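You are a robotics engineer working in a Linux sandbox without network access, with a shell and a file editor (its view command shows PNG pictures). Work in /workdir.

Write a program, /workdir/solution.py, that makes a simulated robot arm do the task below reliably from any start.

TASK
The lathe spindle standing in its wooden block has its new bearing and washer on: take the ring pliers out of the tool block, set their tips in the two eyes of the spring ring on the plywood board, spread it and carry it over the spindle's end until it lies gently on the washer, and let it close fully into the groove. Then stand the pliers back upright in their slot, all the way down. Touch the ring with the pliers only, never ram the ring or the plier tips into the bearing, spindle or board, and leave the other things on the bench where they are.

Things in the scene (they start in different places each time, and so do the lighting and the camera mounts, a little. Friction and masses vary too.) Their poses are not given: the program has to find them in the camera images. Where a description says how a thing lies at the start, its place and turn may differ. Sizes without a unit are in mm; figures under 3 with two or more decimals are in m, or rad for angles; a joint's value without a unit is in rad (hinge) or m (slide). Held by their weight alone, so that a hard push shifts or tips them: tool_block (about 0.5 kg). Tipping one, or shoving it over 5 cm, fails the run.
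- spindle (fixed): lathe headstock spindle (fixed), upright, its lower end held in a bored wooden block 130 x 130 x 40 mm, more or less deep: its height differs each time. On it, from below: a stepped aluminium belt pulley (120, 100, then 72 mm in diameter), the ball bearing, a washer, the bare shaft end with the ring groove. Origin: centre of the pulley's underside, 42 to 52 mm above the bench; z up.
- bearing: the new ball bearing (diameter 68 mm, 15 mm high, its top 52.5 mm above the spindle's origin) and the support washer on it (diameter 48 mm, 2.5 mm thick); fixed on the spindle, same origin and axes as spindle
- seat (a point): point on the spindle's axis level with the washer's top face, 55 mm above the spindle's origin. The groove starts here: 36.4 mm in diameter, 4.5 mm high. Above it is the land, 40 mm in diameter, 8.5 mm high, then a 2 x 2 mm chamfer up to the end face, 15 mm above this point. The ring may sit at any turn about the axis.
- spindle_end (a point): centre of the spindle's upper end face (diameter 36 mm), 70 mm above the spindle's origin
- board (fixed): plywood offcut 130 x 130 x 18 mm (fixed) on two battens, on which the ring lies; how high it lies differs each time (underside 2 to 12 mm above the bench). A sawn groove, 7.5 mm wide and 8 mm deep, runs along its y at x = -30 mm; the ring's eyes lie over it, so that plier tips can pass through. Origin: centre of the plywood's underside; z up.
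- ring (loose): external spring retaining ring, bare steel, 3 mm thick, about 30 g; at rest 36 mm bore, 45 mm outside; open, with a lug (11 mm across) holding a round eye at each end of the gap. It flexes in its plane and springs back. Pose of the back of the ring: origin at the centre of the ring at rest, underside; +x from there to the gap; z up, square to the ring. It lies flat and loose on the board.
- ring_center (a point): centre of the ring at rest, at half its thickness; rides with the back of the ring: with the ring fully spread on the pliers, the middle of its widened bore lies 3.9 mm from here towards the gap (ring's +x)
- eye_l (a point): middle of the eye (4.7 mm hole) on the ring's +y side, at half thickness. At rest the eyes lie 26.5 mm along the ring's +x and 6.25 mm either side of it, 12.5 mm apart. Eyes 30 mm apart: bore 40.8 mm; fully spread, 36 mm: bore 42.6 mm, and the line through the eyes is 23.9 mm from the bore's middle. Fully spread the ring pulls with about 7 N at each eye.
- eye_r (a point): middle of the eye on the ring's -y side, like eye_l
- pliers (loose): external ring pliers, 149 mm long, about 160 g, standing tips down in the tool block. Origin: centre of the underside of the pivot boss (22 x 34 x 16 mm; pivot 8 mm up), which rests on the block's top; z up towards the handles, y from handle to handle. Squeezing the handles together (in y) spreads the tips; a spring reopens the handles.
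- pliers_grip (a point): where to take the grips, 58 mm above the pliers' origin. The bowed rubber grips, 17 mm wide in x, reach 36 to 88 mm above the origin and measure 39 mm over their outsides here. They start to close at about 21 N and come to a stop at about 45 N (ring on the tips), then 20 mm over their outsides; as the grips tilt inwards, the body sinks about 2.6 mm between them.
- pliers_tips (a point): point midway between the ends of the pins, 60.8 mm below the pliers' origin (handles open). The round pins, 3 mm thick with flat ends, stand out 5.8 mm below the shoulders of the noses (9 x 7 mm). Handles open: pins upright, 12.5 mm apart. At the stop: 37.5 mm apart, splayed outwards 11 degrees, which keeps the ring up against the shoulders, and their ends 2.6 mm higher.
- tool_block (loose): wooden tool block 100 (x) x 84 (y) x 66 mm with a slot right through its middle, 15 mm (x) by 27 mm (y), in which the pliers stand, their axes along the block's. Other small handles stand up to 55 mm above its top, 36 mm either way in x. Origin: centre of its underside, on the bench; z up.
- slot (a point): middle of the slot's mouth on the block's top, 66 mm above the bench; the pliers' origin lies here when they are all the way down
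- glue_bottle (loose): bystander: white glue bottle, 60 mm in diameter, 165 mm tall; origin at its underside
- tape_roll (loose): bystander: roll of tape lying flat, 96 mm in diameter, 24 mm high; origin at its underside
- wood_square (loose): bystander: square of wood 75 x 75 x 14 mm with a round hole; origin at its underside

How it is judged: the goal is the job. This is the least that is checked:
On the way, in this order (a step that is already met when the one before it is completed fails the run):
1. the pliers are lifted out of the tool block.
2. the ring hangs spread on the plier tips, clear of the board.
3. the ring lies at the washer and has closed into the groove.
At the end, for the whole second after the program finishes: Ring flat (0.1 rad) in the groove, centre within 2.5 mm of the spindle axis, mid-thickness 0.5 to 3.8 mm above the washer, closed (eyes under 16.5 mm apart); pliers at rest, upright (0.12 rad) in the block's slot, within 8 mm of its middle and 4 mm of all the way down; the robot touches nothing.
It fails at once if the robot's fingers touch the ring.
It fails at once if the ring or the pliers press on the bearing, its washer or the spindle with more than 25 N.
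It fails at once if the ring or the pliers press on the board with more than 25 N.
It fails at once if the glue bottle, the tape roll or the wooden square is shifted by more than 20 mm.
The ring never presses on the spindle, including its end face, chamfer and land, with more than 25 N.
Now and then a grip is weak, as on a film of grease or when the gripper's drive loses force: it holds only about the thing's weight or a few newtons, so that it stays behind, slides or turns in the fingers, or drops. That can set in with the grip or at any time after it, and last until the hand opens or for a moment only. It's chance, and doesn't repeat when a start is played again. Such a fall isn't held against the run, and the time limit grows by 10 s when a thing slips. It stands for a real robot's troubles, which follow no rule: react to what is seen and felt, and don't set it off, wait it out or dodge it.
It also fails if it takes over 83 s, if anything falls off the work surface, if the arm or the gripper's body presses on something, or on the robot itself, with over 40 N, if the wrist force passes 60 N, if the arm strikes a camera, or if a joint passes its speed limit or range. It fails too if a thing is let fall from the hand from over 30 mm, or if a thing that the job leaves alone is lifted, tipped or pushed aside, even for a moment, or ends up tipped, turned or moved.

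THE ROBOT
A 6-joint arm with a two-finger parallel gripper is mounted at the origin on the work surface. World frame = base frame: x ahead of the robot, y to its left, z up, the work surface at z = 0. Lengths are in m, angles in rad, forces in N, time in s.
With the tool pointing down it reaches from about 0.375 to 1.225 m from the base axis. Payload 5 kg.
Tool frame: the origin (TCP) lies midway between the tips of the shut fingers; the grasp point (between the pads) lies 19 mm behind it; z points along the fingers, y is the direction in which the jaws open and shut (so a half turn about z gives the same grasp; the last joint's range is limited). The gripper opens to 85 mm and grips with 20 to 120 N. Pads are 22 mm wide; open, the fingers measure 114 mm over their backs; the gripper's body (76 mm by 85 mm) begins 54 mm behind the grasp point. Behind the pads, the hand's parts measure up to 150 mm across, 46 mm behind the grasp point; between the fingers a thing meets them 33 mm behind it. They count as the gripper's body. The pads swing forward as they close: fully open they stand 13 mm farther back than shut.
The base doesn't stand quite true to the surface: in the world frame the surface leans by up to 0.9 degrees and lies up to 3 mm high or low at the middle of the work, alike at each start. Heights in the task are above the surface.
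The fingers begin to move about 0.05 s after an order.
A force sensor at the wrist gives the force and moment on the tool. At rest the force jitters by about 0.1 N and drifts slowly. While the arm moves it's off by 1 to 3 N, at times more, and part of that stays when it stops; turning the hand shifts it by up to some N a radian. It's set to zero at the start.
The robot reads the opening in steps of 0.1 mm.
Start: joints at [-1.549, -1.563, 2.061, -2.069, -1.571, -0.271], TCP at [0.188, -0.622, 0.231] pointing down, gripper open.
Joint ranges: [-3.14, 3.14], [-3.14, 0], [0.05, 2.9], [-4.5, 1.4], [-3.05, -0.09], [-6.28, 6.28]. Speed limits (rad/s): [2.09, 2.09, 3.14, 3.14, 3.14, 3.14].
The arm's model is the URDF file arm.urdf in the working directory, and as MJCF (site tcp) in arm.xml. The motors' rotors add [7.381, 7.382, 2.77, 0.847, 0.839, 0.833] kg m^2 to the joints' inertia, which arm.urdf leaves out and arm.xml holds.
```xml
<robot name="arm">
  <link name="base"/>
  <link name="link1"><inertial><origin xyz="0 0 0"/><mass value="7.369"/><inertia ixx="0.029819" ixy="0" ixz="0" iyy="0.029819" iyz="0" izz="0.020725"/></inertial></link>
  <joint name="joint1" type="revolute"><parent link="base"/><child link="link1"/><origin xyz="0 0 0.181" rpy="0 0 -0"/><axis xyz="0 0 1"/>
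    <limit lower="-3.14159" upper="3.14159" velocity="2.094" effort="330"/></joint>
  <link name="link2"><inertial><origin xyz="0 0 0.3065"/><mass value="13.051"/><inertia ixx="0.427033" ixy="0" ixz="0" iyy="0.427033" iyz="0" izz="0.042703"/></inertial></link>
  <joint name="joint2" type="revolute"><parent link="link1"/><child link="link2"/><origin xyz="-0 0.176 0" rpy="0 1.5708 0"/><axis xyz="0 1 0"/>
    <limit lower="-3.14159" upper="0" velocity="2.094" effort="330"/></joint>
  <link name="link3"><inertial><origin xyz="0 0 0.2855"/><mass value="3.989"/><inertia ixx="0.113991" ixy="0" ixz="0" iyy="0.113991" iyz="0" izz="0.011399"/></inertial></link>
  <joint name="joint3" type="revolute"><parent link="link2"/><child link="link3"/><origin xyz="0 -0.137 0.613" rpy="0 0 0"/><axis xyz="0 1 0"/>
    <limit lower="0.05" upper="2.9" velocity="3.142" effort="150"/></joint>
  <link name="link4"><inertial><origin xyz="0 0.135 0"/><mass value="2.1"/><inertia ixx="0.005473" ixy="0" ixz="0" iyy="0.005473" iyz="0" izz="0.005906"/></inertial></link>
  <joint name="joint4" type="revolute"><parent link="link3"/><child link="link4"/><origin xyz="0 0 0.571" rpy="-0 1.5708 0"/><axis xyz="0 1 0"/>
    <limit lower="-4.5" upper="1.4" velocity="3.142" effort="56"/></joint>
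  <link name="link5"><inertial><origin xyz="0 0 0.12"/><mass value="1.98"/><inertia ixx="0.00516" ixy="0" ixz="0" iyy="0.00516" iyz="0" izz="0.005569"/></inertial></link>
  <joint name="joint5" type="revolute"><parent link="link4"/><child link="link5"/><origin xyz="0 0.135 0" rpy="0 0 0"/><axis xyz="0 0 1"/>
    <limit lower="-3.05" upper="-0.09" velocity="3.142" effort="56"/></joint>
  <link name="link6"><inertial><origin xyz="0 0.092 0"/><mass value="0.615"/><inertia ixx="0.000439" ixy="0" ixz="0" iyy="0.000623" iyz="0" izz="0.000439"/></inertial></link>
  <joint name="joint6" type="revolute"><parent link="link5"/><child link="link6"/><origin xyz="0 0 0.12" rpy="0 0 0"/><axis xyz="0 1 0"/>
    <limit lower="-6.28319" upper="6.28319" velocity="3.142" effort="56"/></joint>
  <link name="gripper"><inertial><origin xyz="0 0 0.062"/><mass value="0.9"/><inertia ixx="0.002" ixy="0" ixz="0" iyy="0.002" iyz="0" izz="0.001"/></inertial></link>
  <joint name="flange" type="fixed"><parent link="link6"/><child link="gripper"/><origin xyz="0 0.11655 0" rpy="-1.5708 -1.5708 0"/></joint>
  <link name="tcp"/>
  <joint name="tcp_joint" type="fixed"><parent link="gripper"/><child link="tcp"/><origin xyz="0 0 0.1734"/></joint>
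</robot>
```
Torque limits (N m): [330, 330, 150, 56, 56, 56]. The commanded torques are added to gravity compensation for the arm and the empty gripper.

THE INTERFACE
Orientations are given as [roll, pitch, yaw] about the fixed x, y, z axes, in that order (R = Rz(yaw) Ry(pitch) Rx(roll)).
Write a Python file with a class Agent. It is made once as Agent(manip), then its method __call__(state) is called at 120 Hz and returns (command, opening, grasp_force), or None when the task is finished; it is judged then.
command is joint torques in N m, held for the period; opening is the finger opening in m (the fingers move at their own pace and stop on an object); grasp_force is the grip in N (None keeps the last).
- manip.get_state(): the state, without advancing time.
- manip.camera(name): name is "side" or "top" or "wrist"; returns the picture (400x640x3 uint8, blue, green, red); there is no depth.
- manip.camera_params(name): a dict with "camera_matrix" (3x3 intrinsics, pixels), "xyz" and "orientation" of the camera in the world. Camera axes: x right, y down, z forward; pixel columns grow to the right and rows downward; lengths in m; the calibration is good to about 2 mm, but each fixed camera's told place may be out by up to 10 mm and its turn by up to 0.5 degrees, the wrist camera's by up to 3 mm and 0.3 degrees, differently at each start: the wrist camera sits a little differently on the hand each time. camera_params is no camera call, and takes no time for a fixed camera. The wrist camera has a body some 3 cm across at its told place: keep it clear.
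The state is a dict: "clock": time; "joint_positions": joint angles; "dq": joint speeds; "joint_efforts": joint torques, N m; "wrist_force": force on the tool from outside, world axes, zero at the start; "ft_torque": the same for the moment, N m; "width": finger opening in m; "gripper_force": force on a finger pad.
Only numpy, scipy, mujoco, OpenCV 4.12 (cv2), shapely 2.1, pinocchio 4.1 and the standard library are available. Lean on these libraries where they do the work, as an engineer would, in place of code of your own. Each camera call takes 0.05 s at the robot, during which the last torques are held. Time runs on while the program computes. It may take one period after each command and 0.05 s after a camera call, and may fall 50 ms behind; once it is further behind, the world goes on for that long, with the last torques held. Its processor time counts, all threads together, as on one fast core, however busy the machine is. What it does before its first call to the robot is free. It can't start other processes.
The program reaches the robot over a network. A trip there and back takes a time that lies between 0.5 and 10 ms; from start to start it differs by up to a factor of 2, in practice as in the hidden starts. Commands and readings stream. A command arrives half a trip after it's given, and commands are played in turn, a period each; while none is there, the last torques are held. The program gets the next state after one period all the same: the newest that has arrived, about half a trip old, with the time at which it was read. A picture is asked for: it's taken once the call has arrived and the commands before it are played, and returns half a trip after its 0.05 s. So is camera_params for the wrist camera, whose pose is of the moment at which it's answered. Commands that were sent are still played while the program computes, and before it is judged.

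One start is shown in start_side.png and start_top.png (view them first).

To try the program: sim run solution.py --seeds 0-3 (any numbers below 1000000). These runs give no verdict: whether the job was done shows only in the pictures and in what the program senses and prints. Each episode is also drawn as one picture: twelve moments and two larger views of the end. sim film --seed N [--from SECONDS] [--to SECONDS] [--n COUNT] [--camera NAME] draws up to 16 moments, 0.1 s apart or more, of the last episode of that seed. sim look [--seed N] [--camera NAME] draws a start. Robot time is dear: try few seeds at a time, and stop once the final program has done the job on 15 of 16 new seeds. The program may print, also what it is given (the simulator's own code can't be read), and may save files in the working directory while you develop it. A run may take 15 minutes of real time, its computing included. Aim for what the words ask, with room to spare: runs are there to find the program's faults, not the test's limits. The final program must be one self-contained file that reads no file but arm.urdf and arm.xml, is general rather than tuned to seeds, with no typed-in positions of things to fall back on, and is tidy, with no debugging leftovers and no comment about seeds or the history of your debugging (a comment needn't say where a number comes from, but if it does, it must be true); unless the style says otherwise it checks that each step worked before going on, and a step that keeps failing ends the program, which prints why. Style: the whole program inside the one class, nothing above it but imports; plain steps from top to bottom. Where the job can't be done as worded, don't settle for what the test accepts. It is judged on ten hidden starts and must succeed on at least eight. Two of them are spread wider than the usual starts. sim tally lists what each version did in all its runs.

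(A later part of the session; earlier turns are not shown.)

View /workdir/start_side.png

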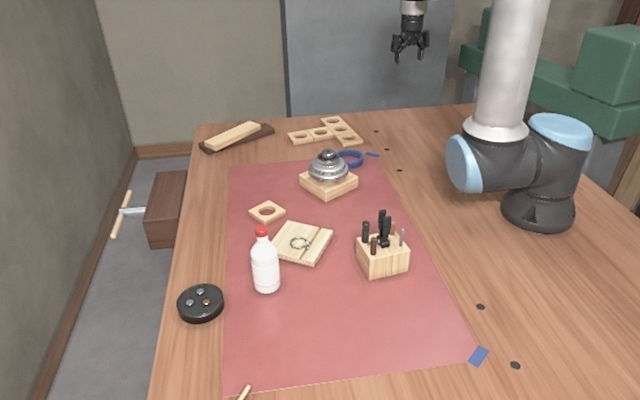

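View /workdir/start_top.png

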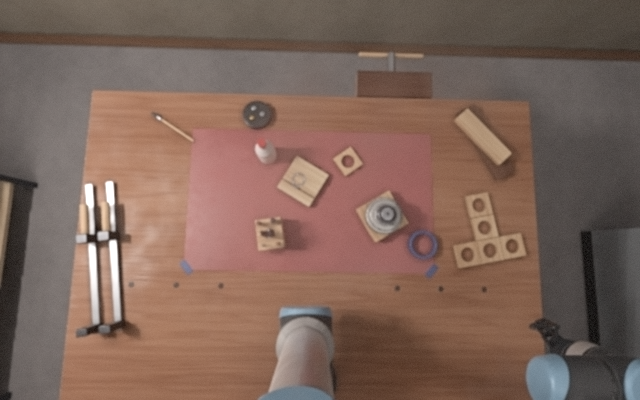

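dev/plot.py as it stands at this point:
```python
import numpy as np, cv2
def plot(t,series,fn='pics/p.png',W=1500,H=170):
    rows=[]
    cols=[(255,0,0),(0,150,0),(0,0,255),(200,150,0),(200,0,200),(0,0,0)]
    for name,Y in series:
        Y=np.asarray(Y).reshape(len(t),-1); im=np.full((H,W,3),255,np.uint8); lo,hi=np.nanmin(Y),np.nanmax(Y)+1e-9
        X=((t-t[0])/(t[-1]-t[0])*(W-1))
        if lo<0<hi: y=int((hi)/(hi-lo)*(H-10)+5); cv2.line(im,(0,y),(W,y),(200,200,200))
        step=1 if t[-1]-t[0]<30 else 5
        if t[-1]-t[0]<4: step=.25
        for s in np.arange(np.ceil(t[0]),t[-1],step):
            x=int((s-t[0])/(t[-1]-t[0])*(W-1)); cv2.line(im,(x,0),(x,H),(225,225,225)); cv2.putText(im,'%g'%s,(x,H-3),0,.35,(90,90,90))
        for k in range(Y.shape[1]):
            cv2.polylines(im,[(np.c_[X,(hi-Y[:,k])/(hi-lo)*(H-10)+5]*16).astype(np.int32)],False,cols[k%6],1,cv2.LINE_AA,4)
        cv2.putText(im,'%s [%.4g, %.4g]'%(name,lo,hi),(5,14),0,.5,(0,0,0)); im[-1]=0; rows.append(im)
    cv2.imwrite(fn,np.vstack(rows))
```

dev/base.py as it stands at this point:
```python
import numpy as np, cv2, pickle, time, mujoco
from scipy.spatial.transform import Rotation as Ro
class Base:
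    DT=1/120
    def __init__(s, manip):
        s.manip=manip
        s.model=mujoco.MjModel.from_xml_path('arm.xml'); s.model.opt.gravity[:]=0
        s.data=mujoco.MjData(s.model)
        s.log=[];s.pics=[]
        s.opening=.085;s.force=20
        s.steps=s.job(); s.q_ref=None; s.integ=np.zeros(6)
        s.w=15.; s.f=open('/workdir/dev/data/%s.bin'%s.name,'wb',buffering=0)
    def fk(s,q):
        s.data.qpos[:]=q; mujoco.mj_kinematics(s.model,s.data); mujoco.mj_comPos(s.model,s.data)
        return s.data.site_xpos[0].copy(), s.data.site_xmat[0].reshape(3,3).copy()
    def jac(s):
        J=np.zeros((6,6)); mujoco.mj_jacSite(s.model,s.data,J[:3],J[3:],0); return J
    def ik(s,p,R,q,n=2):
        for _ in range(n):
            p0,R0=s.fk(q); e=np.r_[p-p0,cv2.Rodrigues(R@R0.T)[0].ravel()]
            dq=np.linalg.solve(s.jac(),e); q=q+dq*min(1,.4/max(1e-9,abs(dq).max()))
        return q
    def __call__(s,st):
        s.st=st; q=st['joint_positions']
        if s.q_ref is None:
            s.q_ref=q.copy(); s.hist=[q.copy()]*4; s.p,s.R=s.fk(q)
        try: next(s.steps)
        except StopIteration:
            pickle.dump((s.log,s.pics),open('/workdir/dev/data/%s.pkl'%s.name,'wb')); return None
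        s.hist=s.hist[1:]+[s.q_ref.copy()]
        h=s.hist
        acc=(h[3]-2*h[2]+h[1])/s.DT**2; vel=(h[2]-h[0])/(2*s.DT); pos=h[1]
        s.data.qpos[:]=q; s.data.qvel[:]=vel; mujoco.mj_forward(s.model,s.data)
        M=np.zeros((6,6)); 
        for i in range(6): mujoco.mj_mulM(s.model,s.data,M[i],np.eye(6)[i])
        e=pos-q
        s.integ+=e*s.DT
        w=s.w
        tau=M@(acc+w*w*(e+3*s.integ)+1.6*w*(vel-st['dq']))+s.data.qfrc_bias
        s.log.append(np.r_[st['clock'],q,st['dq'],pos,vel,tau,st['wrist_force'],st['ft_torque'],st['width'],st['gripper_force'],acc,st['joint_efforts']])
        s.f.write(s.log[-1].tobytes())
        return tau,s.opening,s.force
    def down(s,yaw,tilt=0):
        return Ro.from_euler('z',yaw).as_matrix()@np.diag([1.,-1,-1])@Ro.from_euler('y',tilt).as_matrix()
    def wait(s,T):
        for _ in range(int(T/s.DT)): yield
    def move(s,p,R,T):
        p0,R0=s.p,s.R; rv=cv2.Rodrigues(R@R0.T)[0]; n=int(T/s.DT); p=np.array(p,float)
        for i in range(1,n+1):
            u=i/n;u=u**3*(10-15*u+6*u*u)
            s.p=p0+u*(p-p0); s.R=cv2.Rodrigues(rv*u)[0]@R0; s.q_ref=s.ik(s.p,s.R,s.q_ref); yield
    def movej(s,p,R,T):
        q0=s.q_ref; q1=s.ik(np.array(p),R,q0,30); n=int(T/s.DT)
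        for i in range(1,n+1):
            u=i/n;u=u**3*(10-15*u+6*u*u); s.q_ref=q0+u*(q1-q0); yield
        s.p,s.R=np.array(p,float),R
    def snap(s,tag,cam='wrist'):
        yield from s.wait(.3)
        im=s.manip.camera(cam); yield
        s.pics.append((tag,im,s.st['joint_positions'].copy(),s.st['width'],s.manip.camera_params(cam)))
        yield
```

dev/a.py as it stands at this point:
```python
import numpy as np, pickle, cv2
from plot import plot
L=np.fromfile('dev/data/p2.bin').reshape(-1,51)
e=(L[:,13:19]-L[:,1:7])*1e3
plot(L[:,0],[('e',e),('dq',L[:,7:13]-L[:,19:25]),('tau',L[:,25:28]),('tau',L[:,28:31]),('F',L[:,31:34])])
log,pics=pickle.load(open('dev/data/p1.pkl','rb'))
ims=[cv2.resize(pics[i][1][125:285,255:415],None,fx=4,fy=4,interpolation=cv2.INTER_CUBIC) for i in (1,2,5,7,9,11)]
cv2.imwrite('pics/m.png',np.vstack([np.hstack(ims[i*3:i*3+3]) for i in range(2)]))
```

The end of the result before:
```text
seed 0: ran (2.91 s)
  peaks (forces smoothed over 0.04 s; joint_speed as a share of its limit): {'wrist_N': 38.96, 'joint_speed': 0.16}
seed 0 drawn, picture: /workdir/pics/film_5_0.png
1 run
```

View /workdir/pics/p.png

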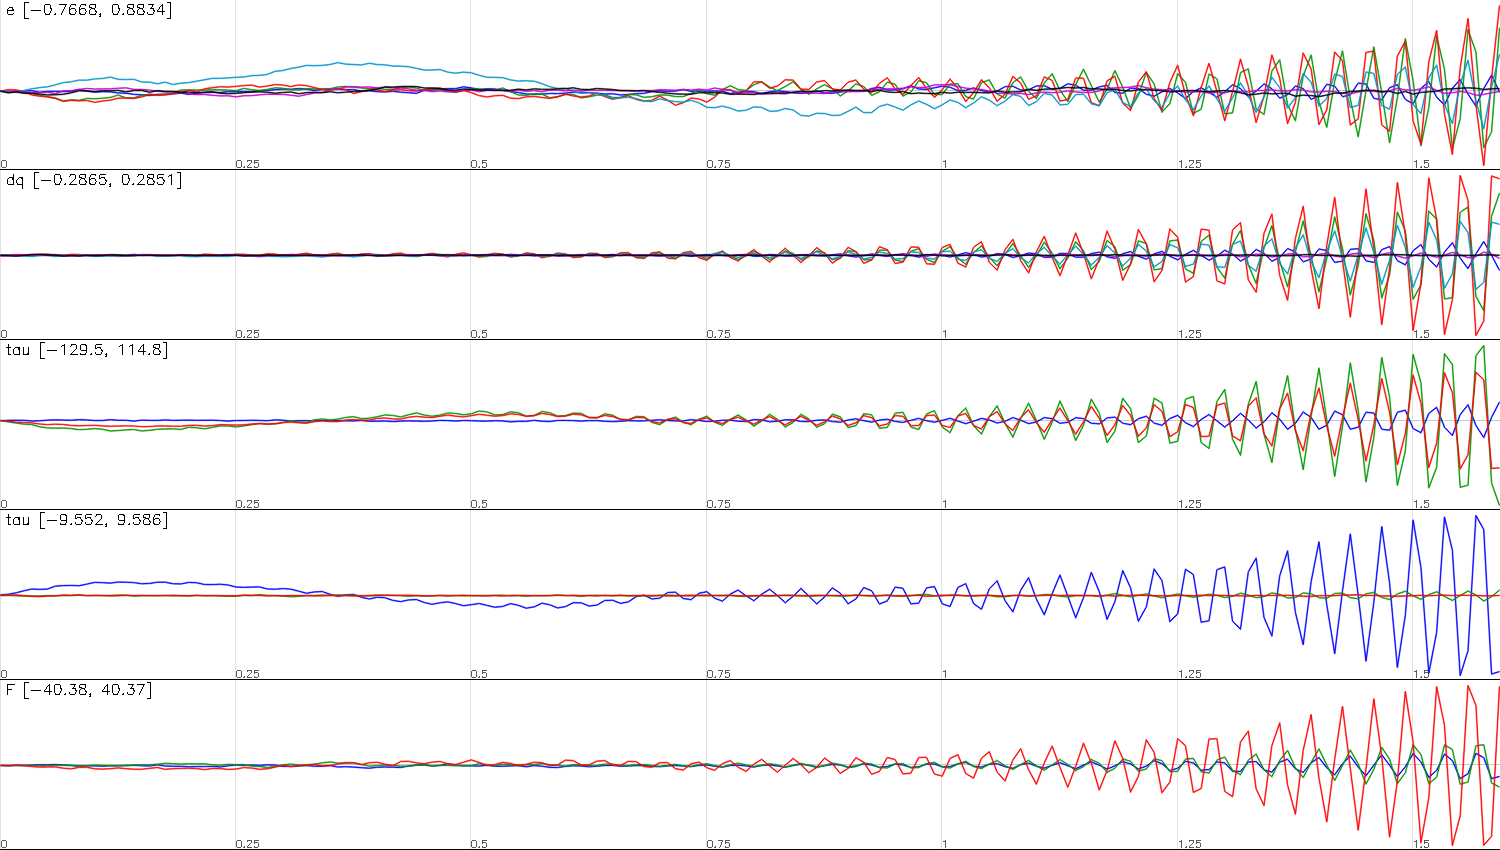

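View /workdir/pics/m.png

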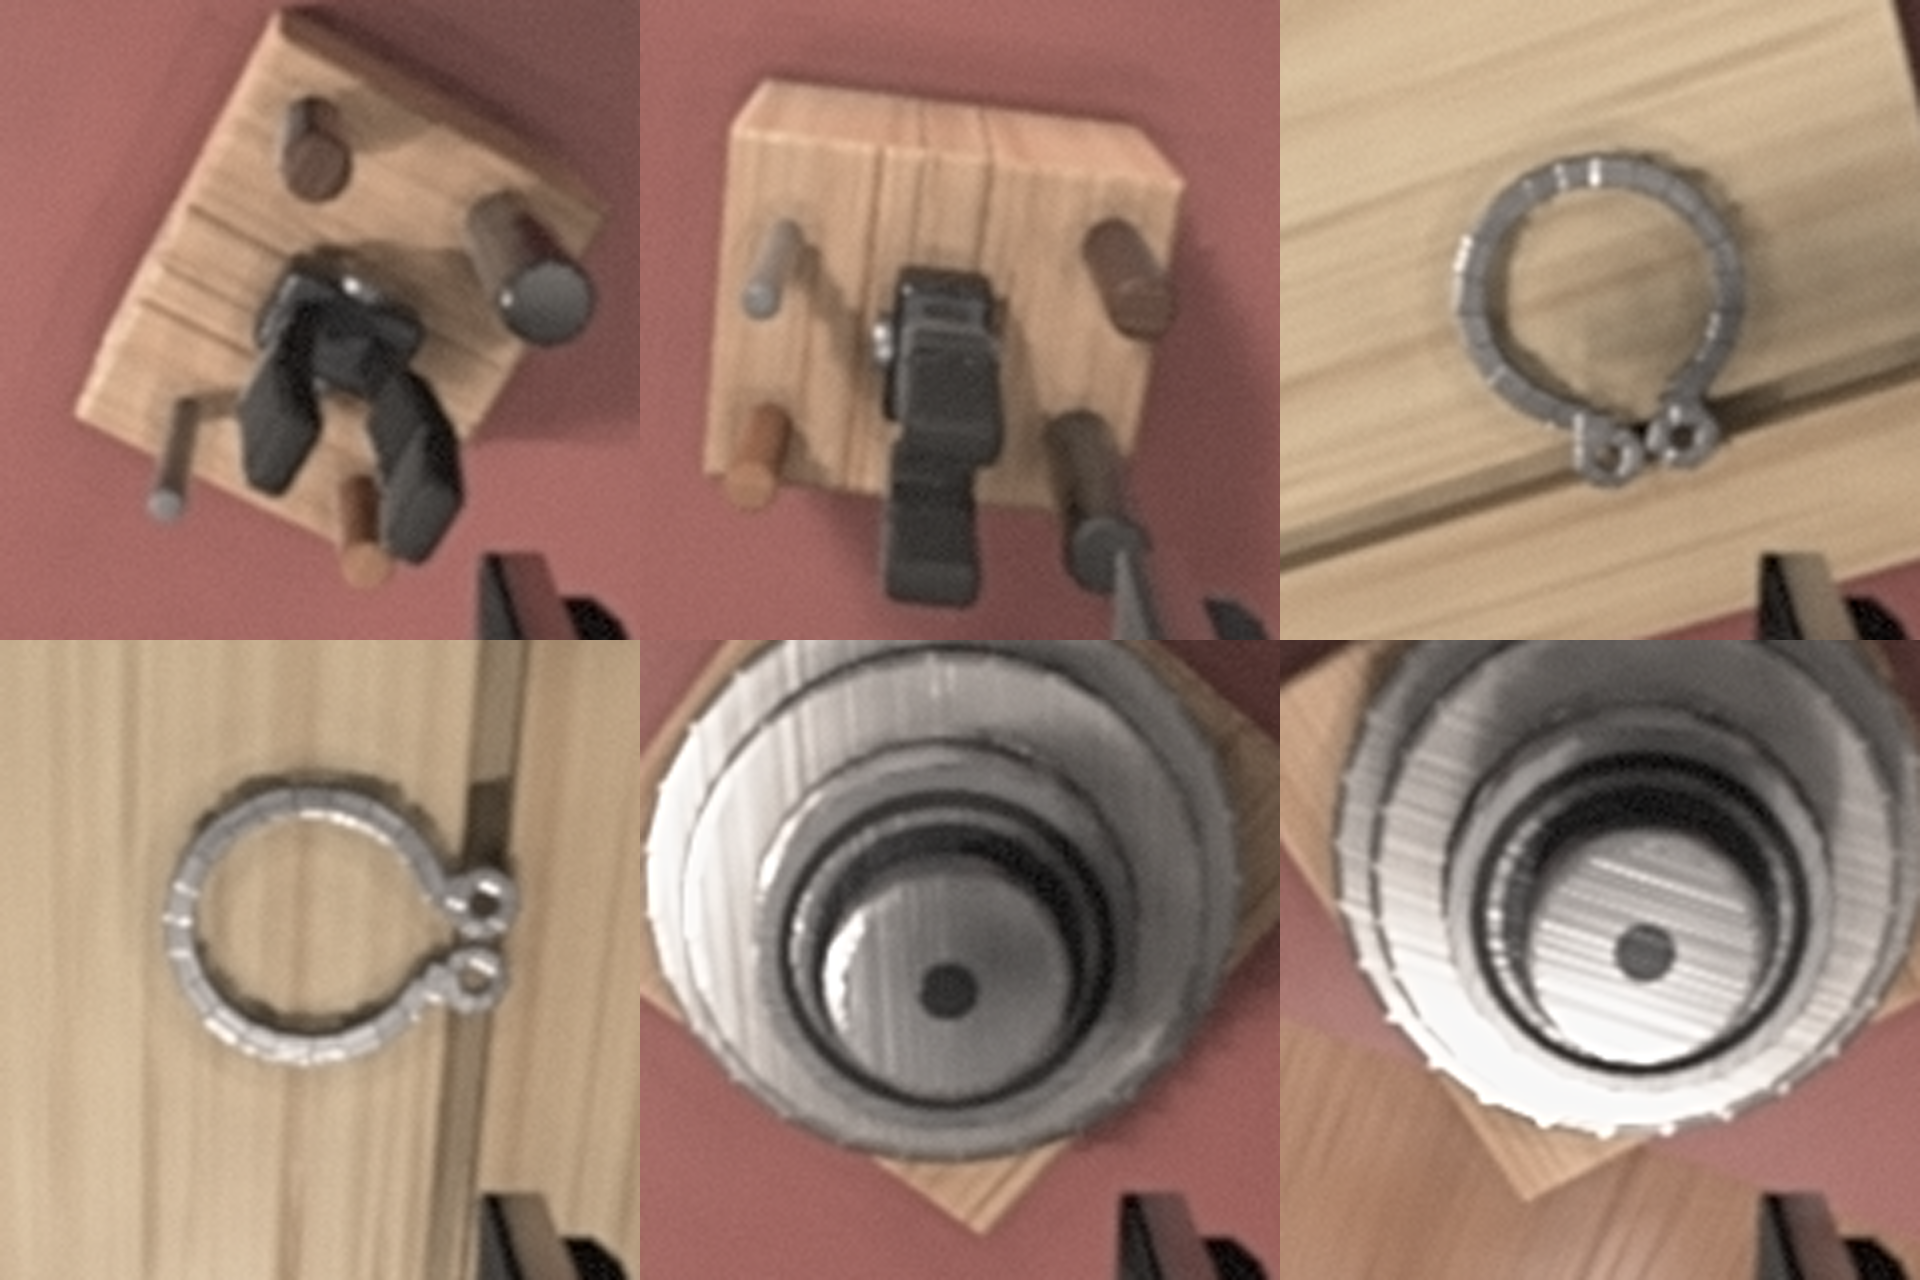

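```bash
cd /workdir; cat > dev/a.py <<'E'
import numpy as np, pickle, cv2, mujoco
from scipy.spatial.transform import Rotation as Ro
np.set_printoptions(precision=5,suppress=True,linewidth=200)
log,pics=pickle.load(open('dev/data/p1.pkl','rb'))
m=mujoco.MjModel.from_xml_path('arm.xml'); d=mujoco.MjData(m)
for tag,im,q,w,c in pics:
    d.qpos[:]=q; mujoco.mj_forward(m,d)
    p=d.site_xpos[0];R=d.site_xmat[0].reshape(3,3); Rc=Ro.from_euler('xyz',c['orientation']).as_matrix()
    print(tag,R.T@(c['xyz']-p),Ro.from_matrix(R.T@Rc).as_rotvec())
def ray(i,u,v):
    c=pics[i][4];R=Ro.from_euler('xyz',c['orientation']).as_matrix()
    u=(u+.5)/4-.5+255;v=(v+.5)/4-.5+125
    return c['xyz'],R@np.linalg.inv(c['camera_matrix'])@[u,v,1]
def bp(i,u,v,z):
    o,r=ray(i,u,v);return o+r*(z-o[2])/r[2]
P=np.array([bp(2,92,128,.066),bp(2,545,182,.066),bp(2,64,468,.066),bp(1,278,40,.066),bp(1,76,412,.066)]);print(P)
print(np.linalg.norm(P[0]-P[1]),np.linalg.norm(P[0]-P[2]),np.arctan2(*(P[1]-P[0])[1::-1]),(P[1]+P[2])/2)
for z in(.025,.03):
  print(bp(5,328,457,z),bp(5,402,436,z),bp(7,483,262,z),bp(7,478,338,z))
for z in(.115,.12): print(bp(9,308,351,z),bp(11,364,312,z))
E
python3 dev/a.py
```

```text
(0, 0) [ 0.08073  0.02398 -0.14338] [-0.25019 -0.25032  1.556  ]
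(0, 1) [ 0.08072  0.02396 -0.14338] [-0.25015 -0.25031  1.55596]
(0, 2) [ 0.08072  0.02396 -0.14338] [-0.25019 -0.2503   1.55597]
(0, 3) [ 0.08073  0.02397 -0.14335] [-0.25022 -0.25034  1.55596]
(1, 0) [ 0.08074  0.02398 -0.14341] [-0.25011 -0.25028  1.55601]
(1, 1) [ 0.08074  0.02395 -0.14339] [-0.25015 -0.25028  1.55594]
(1, 2) [ 0.08072  0.02396 -0.14337] [-0.25016 -0.25034  1.556  ]
(1, 3) [ 0.08072  0.02395 -0.14338] [-0.25016 -0.25031  1.55594]
(2, 0) [ 0.08072  0.02398 -0.14335] [-0.2502  -0.25035  1.55601]
(2, 1) [ 0.08073  0.02397 -0.14336] [-0.25021 -0.25032  1.55599]
(2, 2) [ 0.08072  0.02399 -0.1434 ] [-0.25016 -0.25026  1.55603]
(2, 3) [ 0.08072  0.02396 -0.14335] [-0.25021 -0.25031  1.55596]
[[ 0.49821 -0.17722  0.066  ]
 [ 0.58593 -0.22403  0.066  ]
 [ 0.45897 -0.24902  0.066  ]
 [ 0.58214 -0.22403  0.066  ]
 [ 0.49651 -0.17668  0.066  ]]
0.09943380170270971 0.08181952359062789 -0.4901735116878119 [ 0.52245 -0.23653  0.066  ]
[0.52542 0.11286 0.025  ] [0.52922 0.10076 0.025  ] [0.52919 0.10382 0.025  ] [0.5248  0.11574 0.025  ]
[0.52782 0.113   0.03   ] [0.53151 0.10121 0.03   ] [0.53045 0.10268 0.03   ] [0.52617 0.11428 0.03   ]
[0.5424  0.34417 0.115  ] [0.54162 0.34594 0.115  ]
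[0.54431 0.34421 0.12   ] [0.54251 0.34441 0.12   ]
```

```bash
cd /workdir; python3 - <<'E'
s=open('dev/base.py').read()
s=s.replace("tau=M@(acc+w*w*(e+3*s.integ)+1.6*w*(vel-st['dq']))+s.data.qfrc_bias",
"s.ve=[vel-st['dq']]+s.ve[:2]\n        tau=M@(acc+w*w*(e+3*s.integ)+1.6*w*(.6*s.ve[0]+.25*s.ve[1]+.15*s.ve[2]))+s.data.qfrc_bias+np.array([4.5,4,1.5,.55,.55,.55])*vel")
s=s.replace("s.w=15.;","s.w=15.; s.ve=[np.zeros(6)]*3;")
open('dev/base.py','w').write(s)
E
cat dev/base.py > dev/p3.py; cat >> dev/p3.py <<'E'
class Agent(Base):
    name='p3'
    def job(s):
        def view(t,yaw,d,tilt=0,off=(0,0),roll=0):
            R=s.down(yaw,tilt)@Ro.from_euler('x',roll).as_matrix(); cam=np.array([.0807,.024,-.1434]); ax=np.array([-.3135,0,.9496])
            return np.array(t)-R@(cam+ax*d+[off[0],off[1],0]),R
        yield from s.move(s.p+[0,0,.07],s.R,.7)
        t=(.5435,.344,.119)
        yield from s.movej(*view(t,0,.3),2.5); yield from s.snap('dot')
        for a in [(0,.2,0,(0,0)),(0,.2,0,(.08,.13)),(0,.2,0,(.08,-.13)),(0,.22,0,(0,.15)),(0,.22,.5),(0,.2,-.3),(1.4,.2,0),(2.6,.2,0),(1.3,.2,0,(0,0),.4),(0,.2,0,(0,0),-.4),(-1.3,.2,0),(0,.3,0)]:
            yield from s.movej(*view(t,*a),1.4); yield from s.snap('dot')
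        b=np.array([.5225,-.2335,.066]); R=s.down(-.49)
        yield from s.movej(b+[0,0,.16]-R@[.0807,.024,0],R,2); yield from s.snap('block')
        s.opening=.06
        yield from s.move(b+[0,0,.12],R,1); yield from s.snap('block')
        yield from s.move(b+[0,0,.040],R,1.2); yield from s.snap('pre')
        s.opening=0; s.force=20
        yield from s.wait(1); yield from s.snap('grip')
        yield from s.move(b+[0,0,.2],R,1.5); yield from s.snap('up')
        yield from s.move([.52,.10,.26],s.down(.3),1.5); yield from s.snap('up')
        yield from s.move([.535,.10,.145],s.down(.3),1.5); yield from s.snap('board'); yield from s.snap('board','side')
        for w,f in [(.036,40),(.03,40),(.025,60),(0,60),(.03,60),(.036,60),(0,20)]:
            s.opening=w;s.force=f
            yield from s.wait(.6); yield from s.snap('sq')
            print(w,f,s.st['width'],s.st['gripper_force'])
E
sim run dev/p3.py --seeds 0; cat > dev/a.py <<'E'
import numpy as np, pickle, cv2
from plot import plot
L=np.fromfile('dev/data/p3.bin').reshape(-1,51); L=L[L[:,0]>28]
e=(L[:,13:19]-L[:,1:7])*1e3
plot(L[:,0],[('e',e),('F',L[:,31:34]),('M',L[:,34:37]),('w',L[:,37]),('gf',L[:,38])])
log,pics=pickle.load(open('dev/data/p3.pkl','rb'))
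ims=[p[1] for p in pics[13:22]]
cv2.imwrite('pics/m.png',np.vstack([np.hstack(ims[i*3:i*3+3]) for i in range(3)]))
E
python3 dev/a.py
```

View /workdir/pics/p.png

View /workdir/pics/m.png

```text
seed 0: ran (46.1 s)
  peaks (forces smoothed over 0.04 s; joint_speed as a share of its limit): {'wrist_N': 2.92, 'joint_speed': 0.72}
  printed:
    0.036 40 0.03614 22.419496576767415
    0.03 40 0.030549999999999997 26.00690625346033
    0.025 60 0.025609999999999997 31.043796255180496
    0 60 0.01677 59.70613932120614
    0.03 60 0.030159999999999996 26.347069854964502
    0.036 60 0.03614 22.410455417430057
    0 20 0.03614 22.411496186205113
seed 0 drawn, picture: /workdir/pics/film_6_0.png
1 run
```

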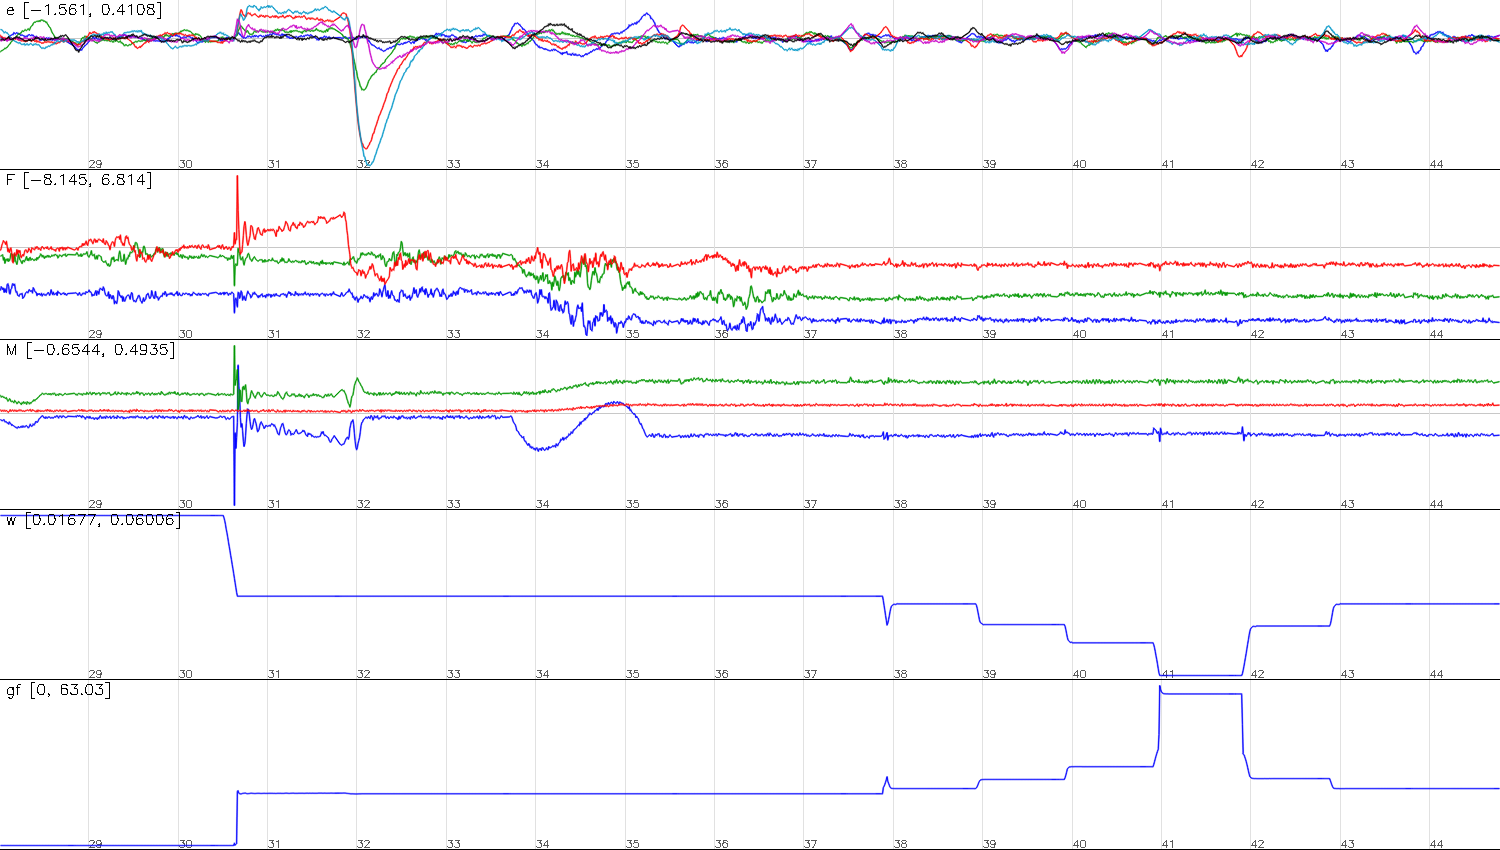

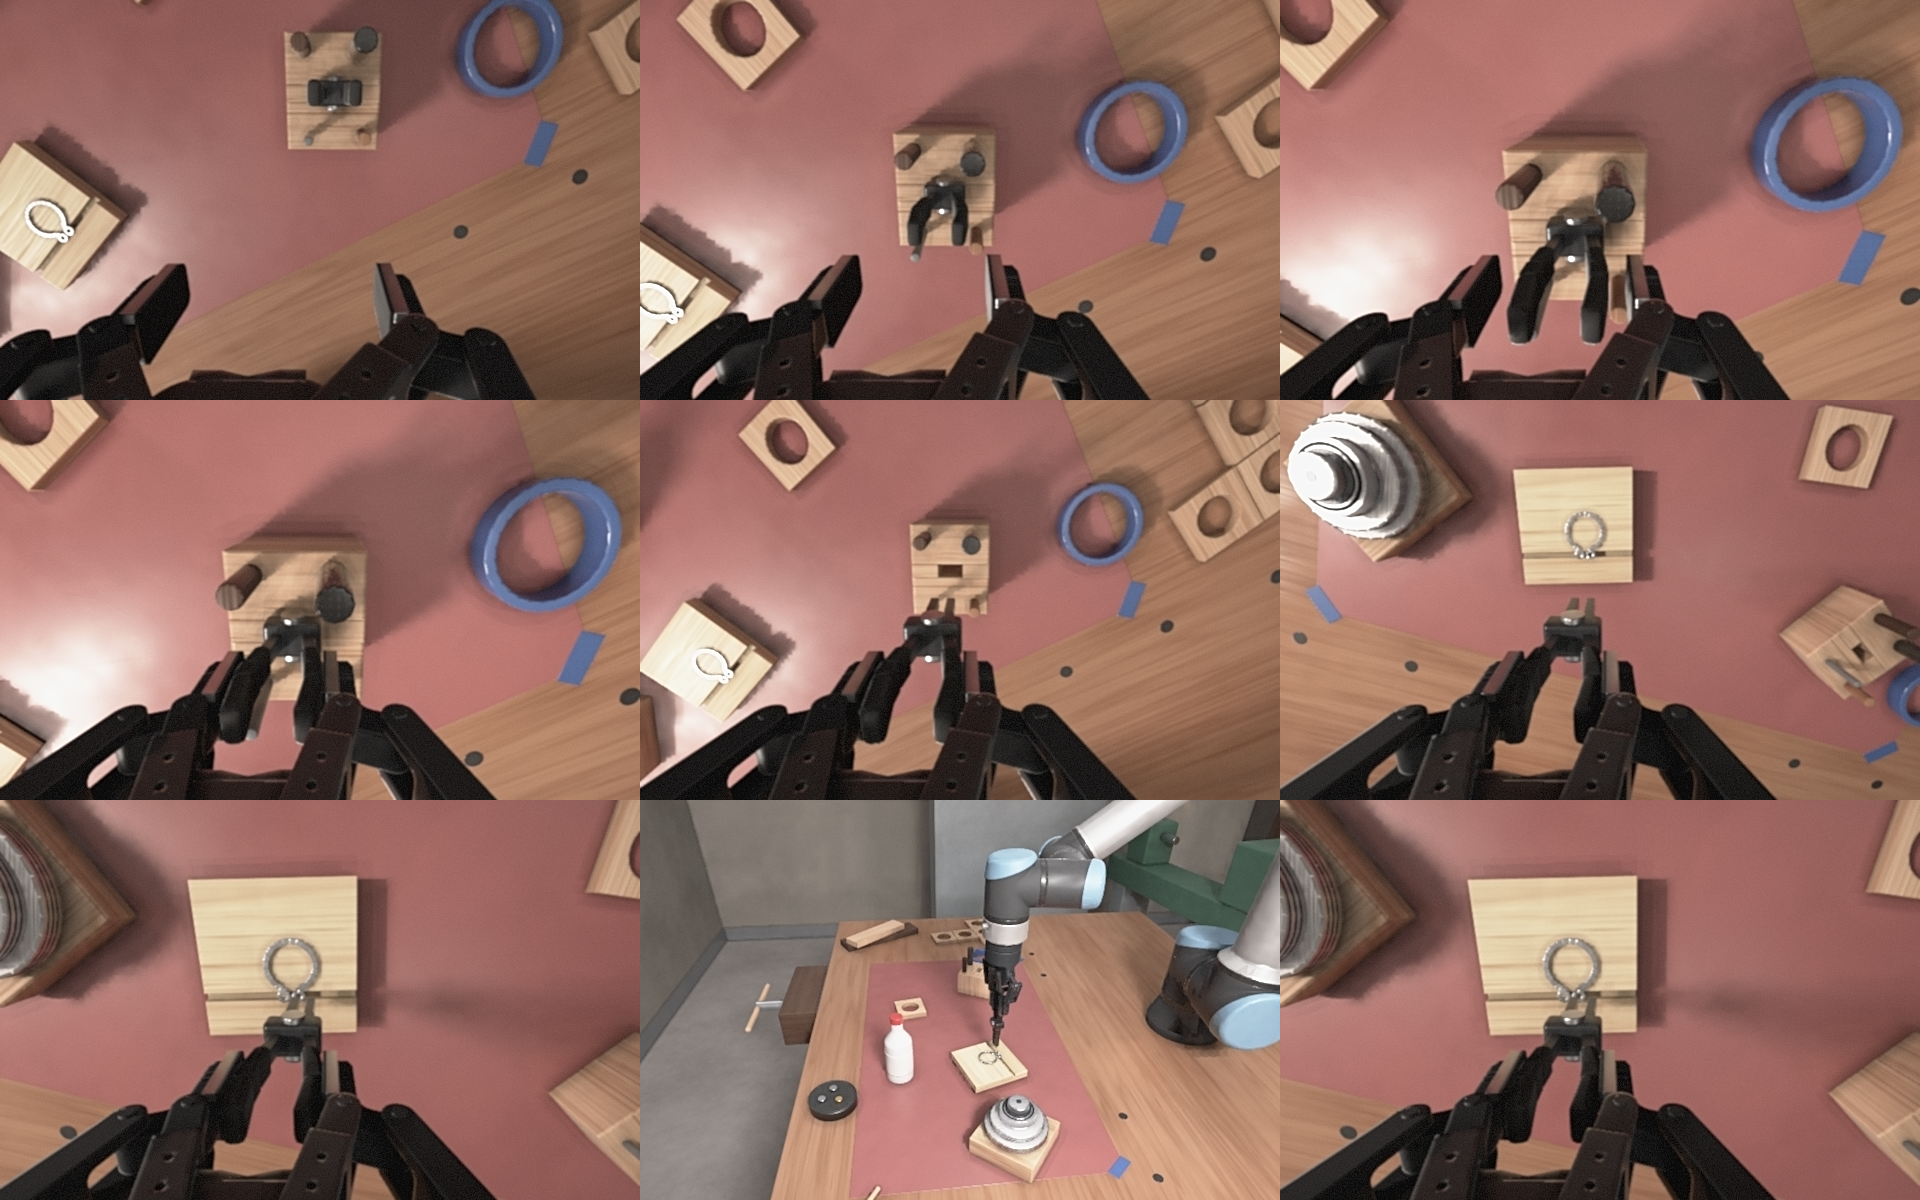

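```bash
cd /workdir; cat > dev/a.py <<'E'
import numpy as np, pickle, cv2
log,pics=pickle.load(open('dev/data/p3.pkl','rb'))
ims=[cv2.resize(pics[i][1][180:260,255:335],None,fx=8,fy=8,interpolation=cv2.INTER_CUBIC) for i in (17,18,19,22,24,27)]
cv2.imwrite('pics/m.png',np.vstack([np.hstack(ims[i*3:i*3+3]) for i in range(2)]))
ims=[cv2.resize(p[1],None,fx=.7,fy=.7,interpolation=cv2.INTER_AREA) for p in pics[1:13]]
cv2.imwrite('pics/p.png',np.vstack([np.hstack(ims[i*4:i*4+4]) for i in range(3)]))
E
python3 dev/a.py
```

View /workdir/pics/m.png

View /workdir/pics/p.png

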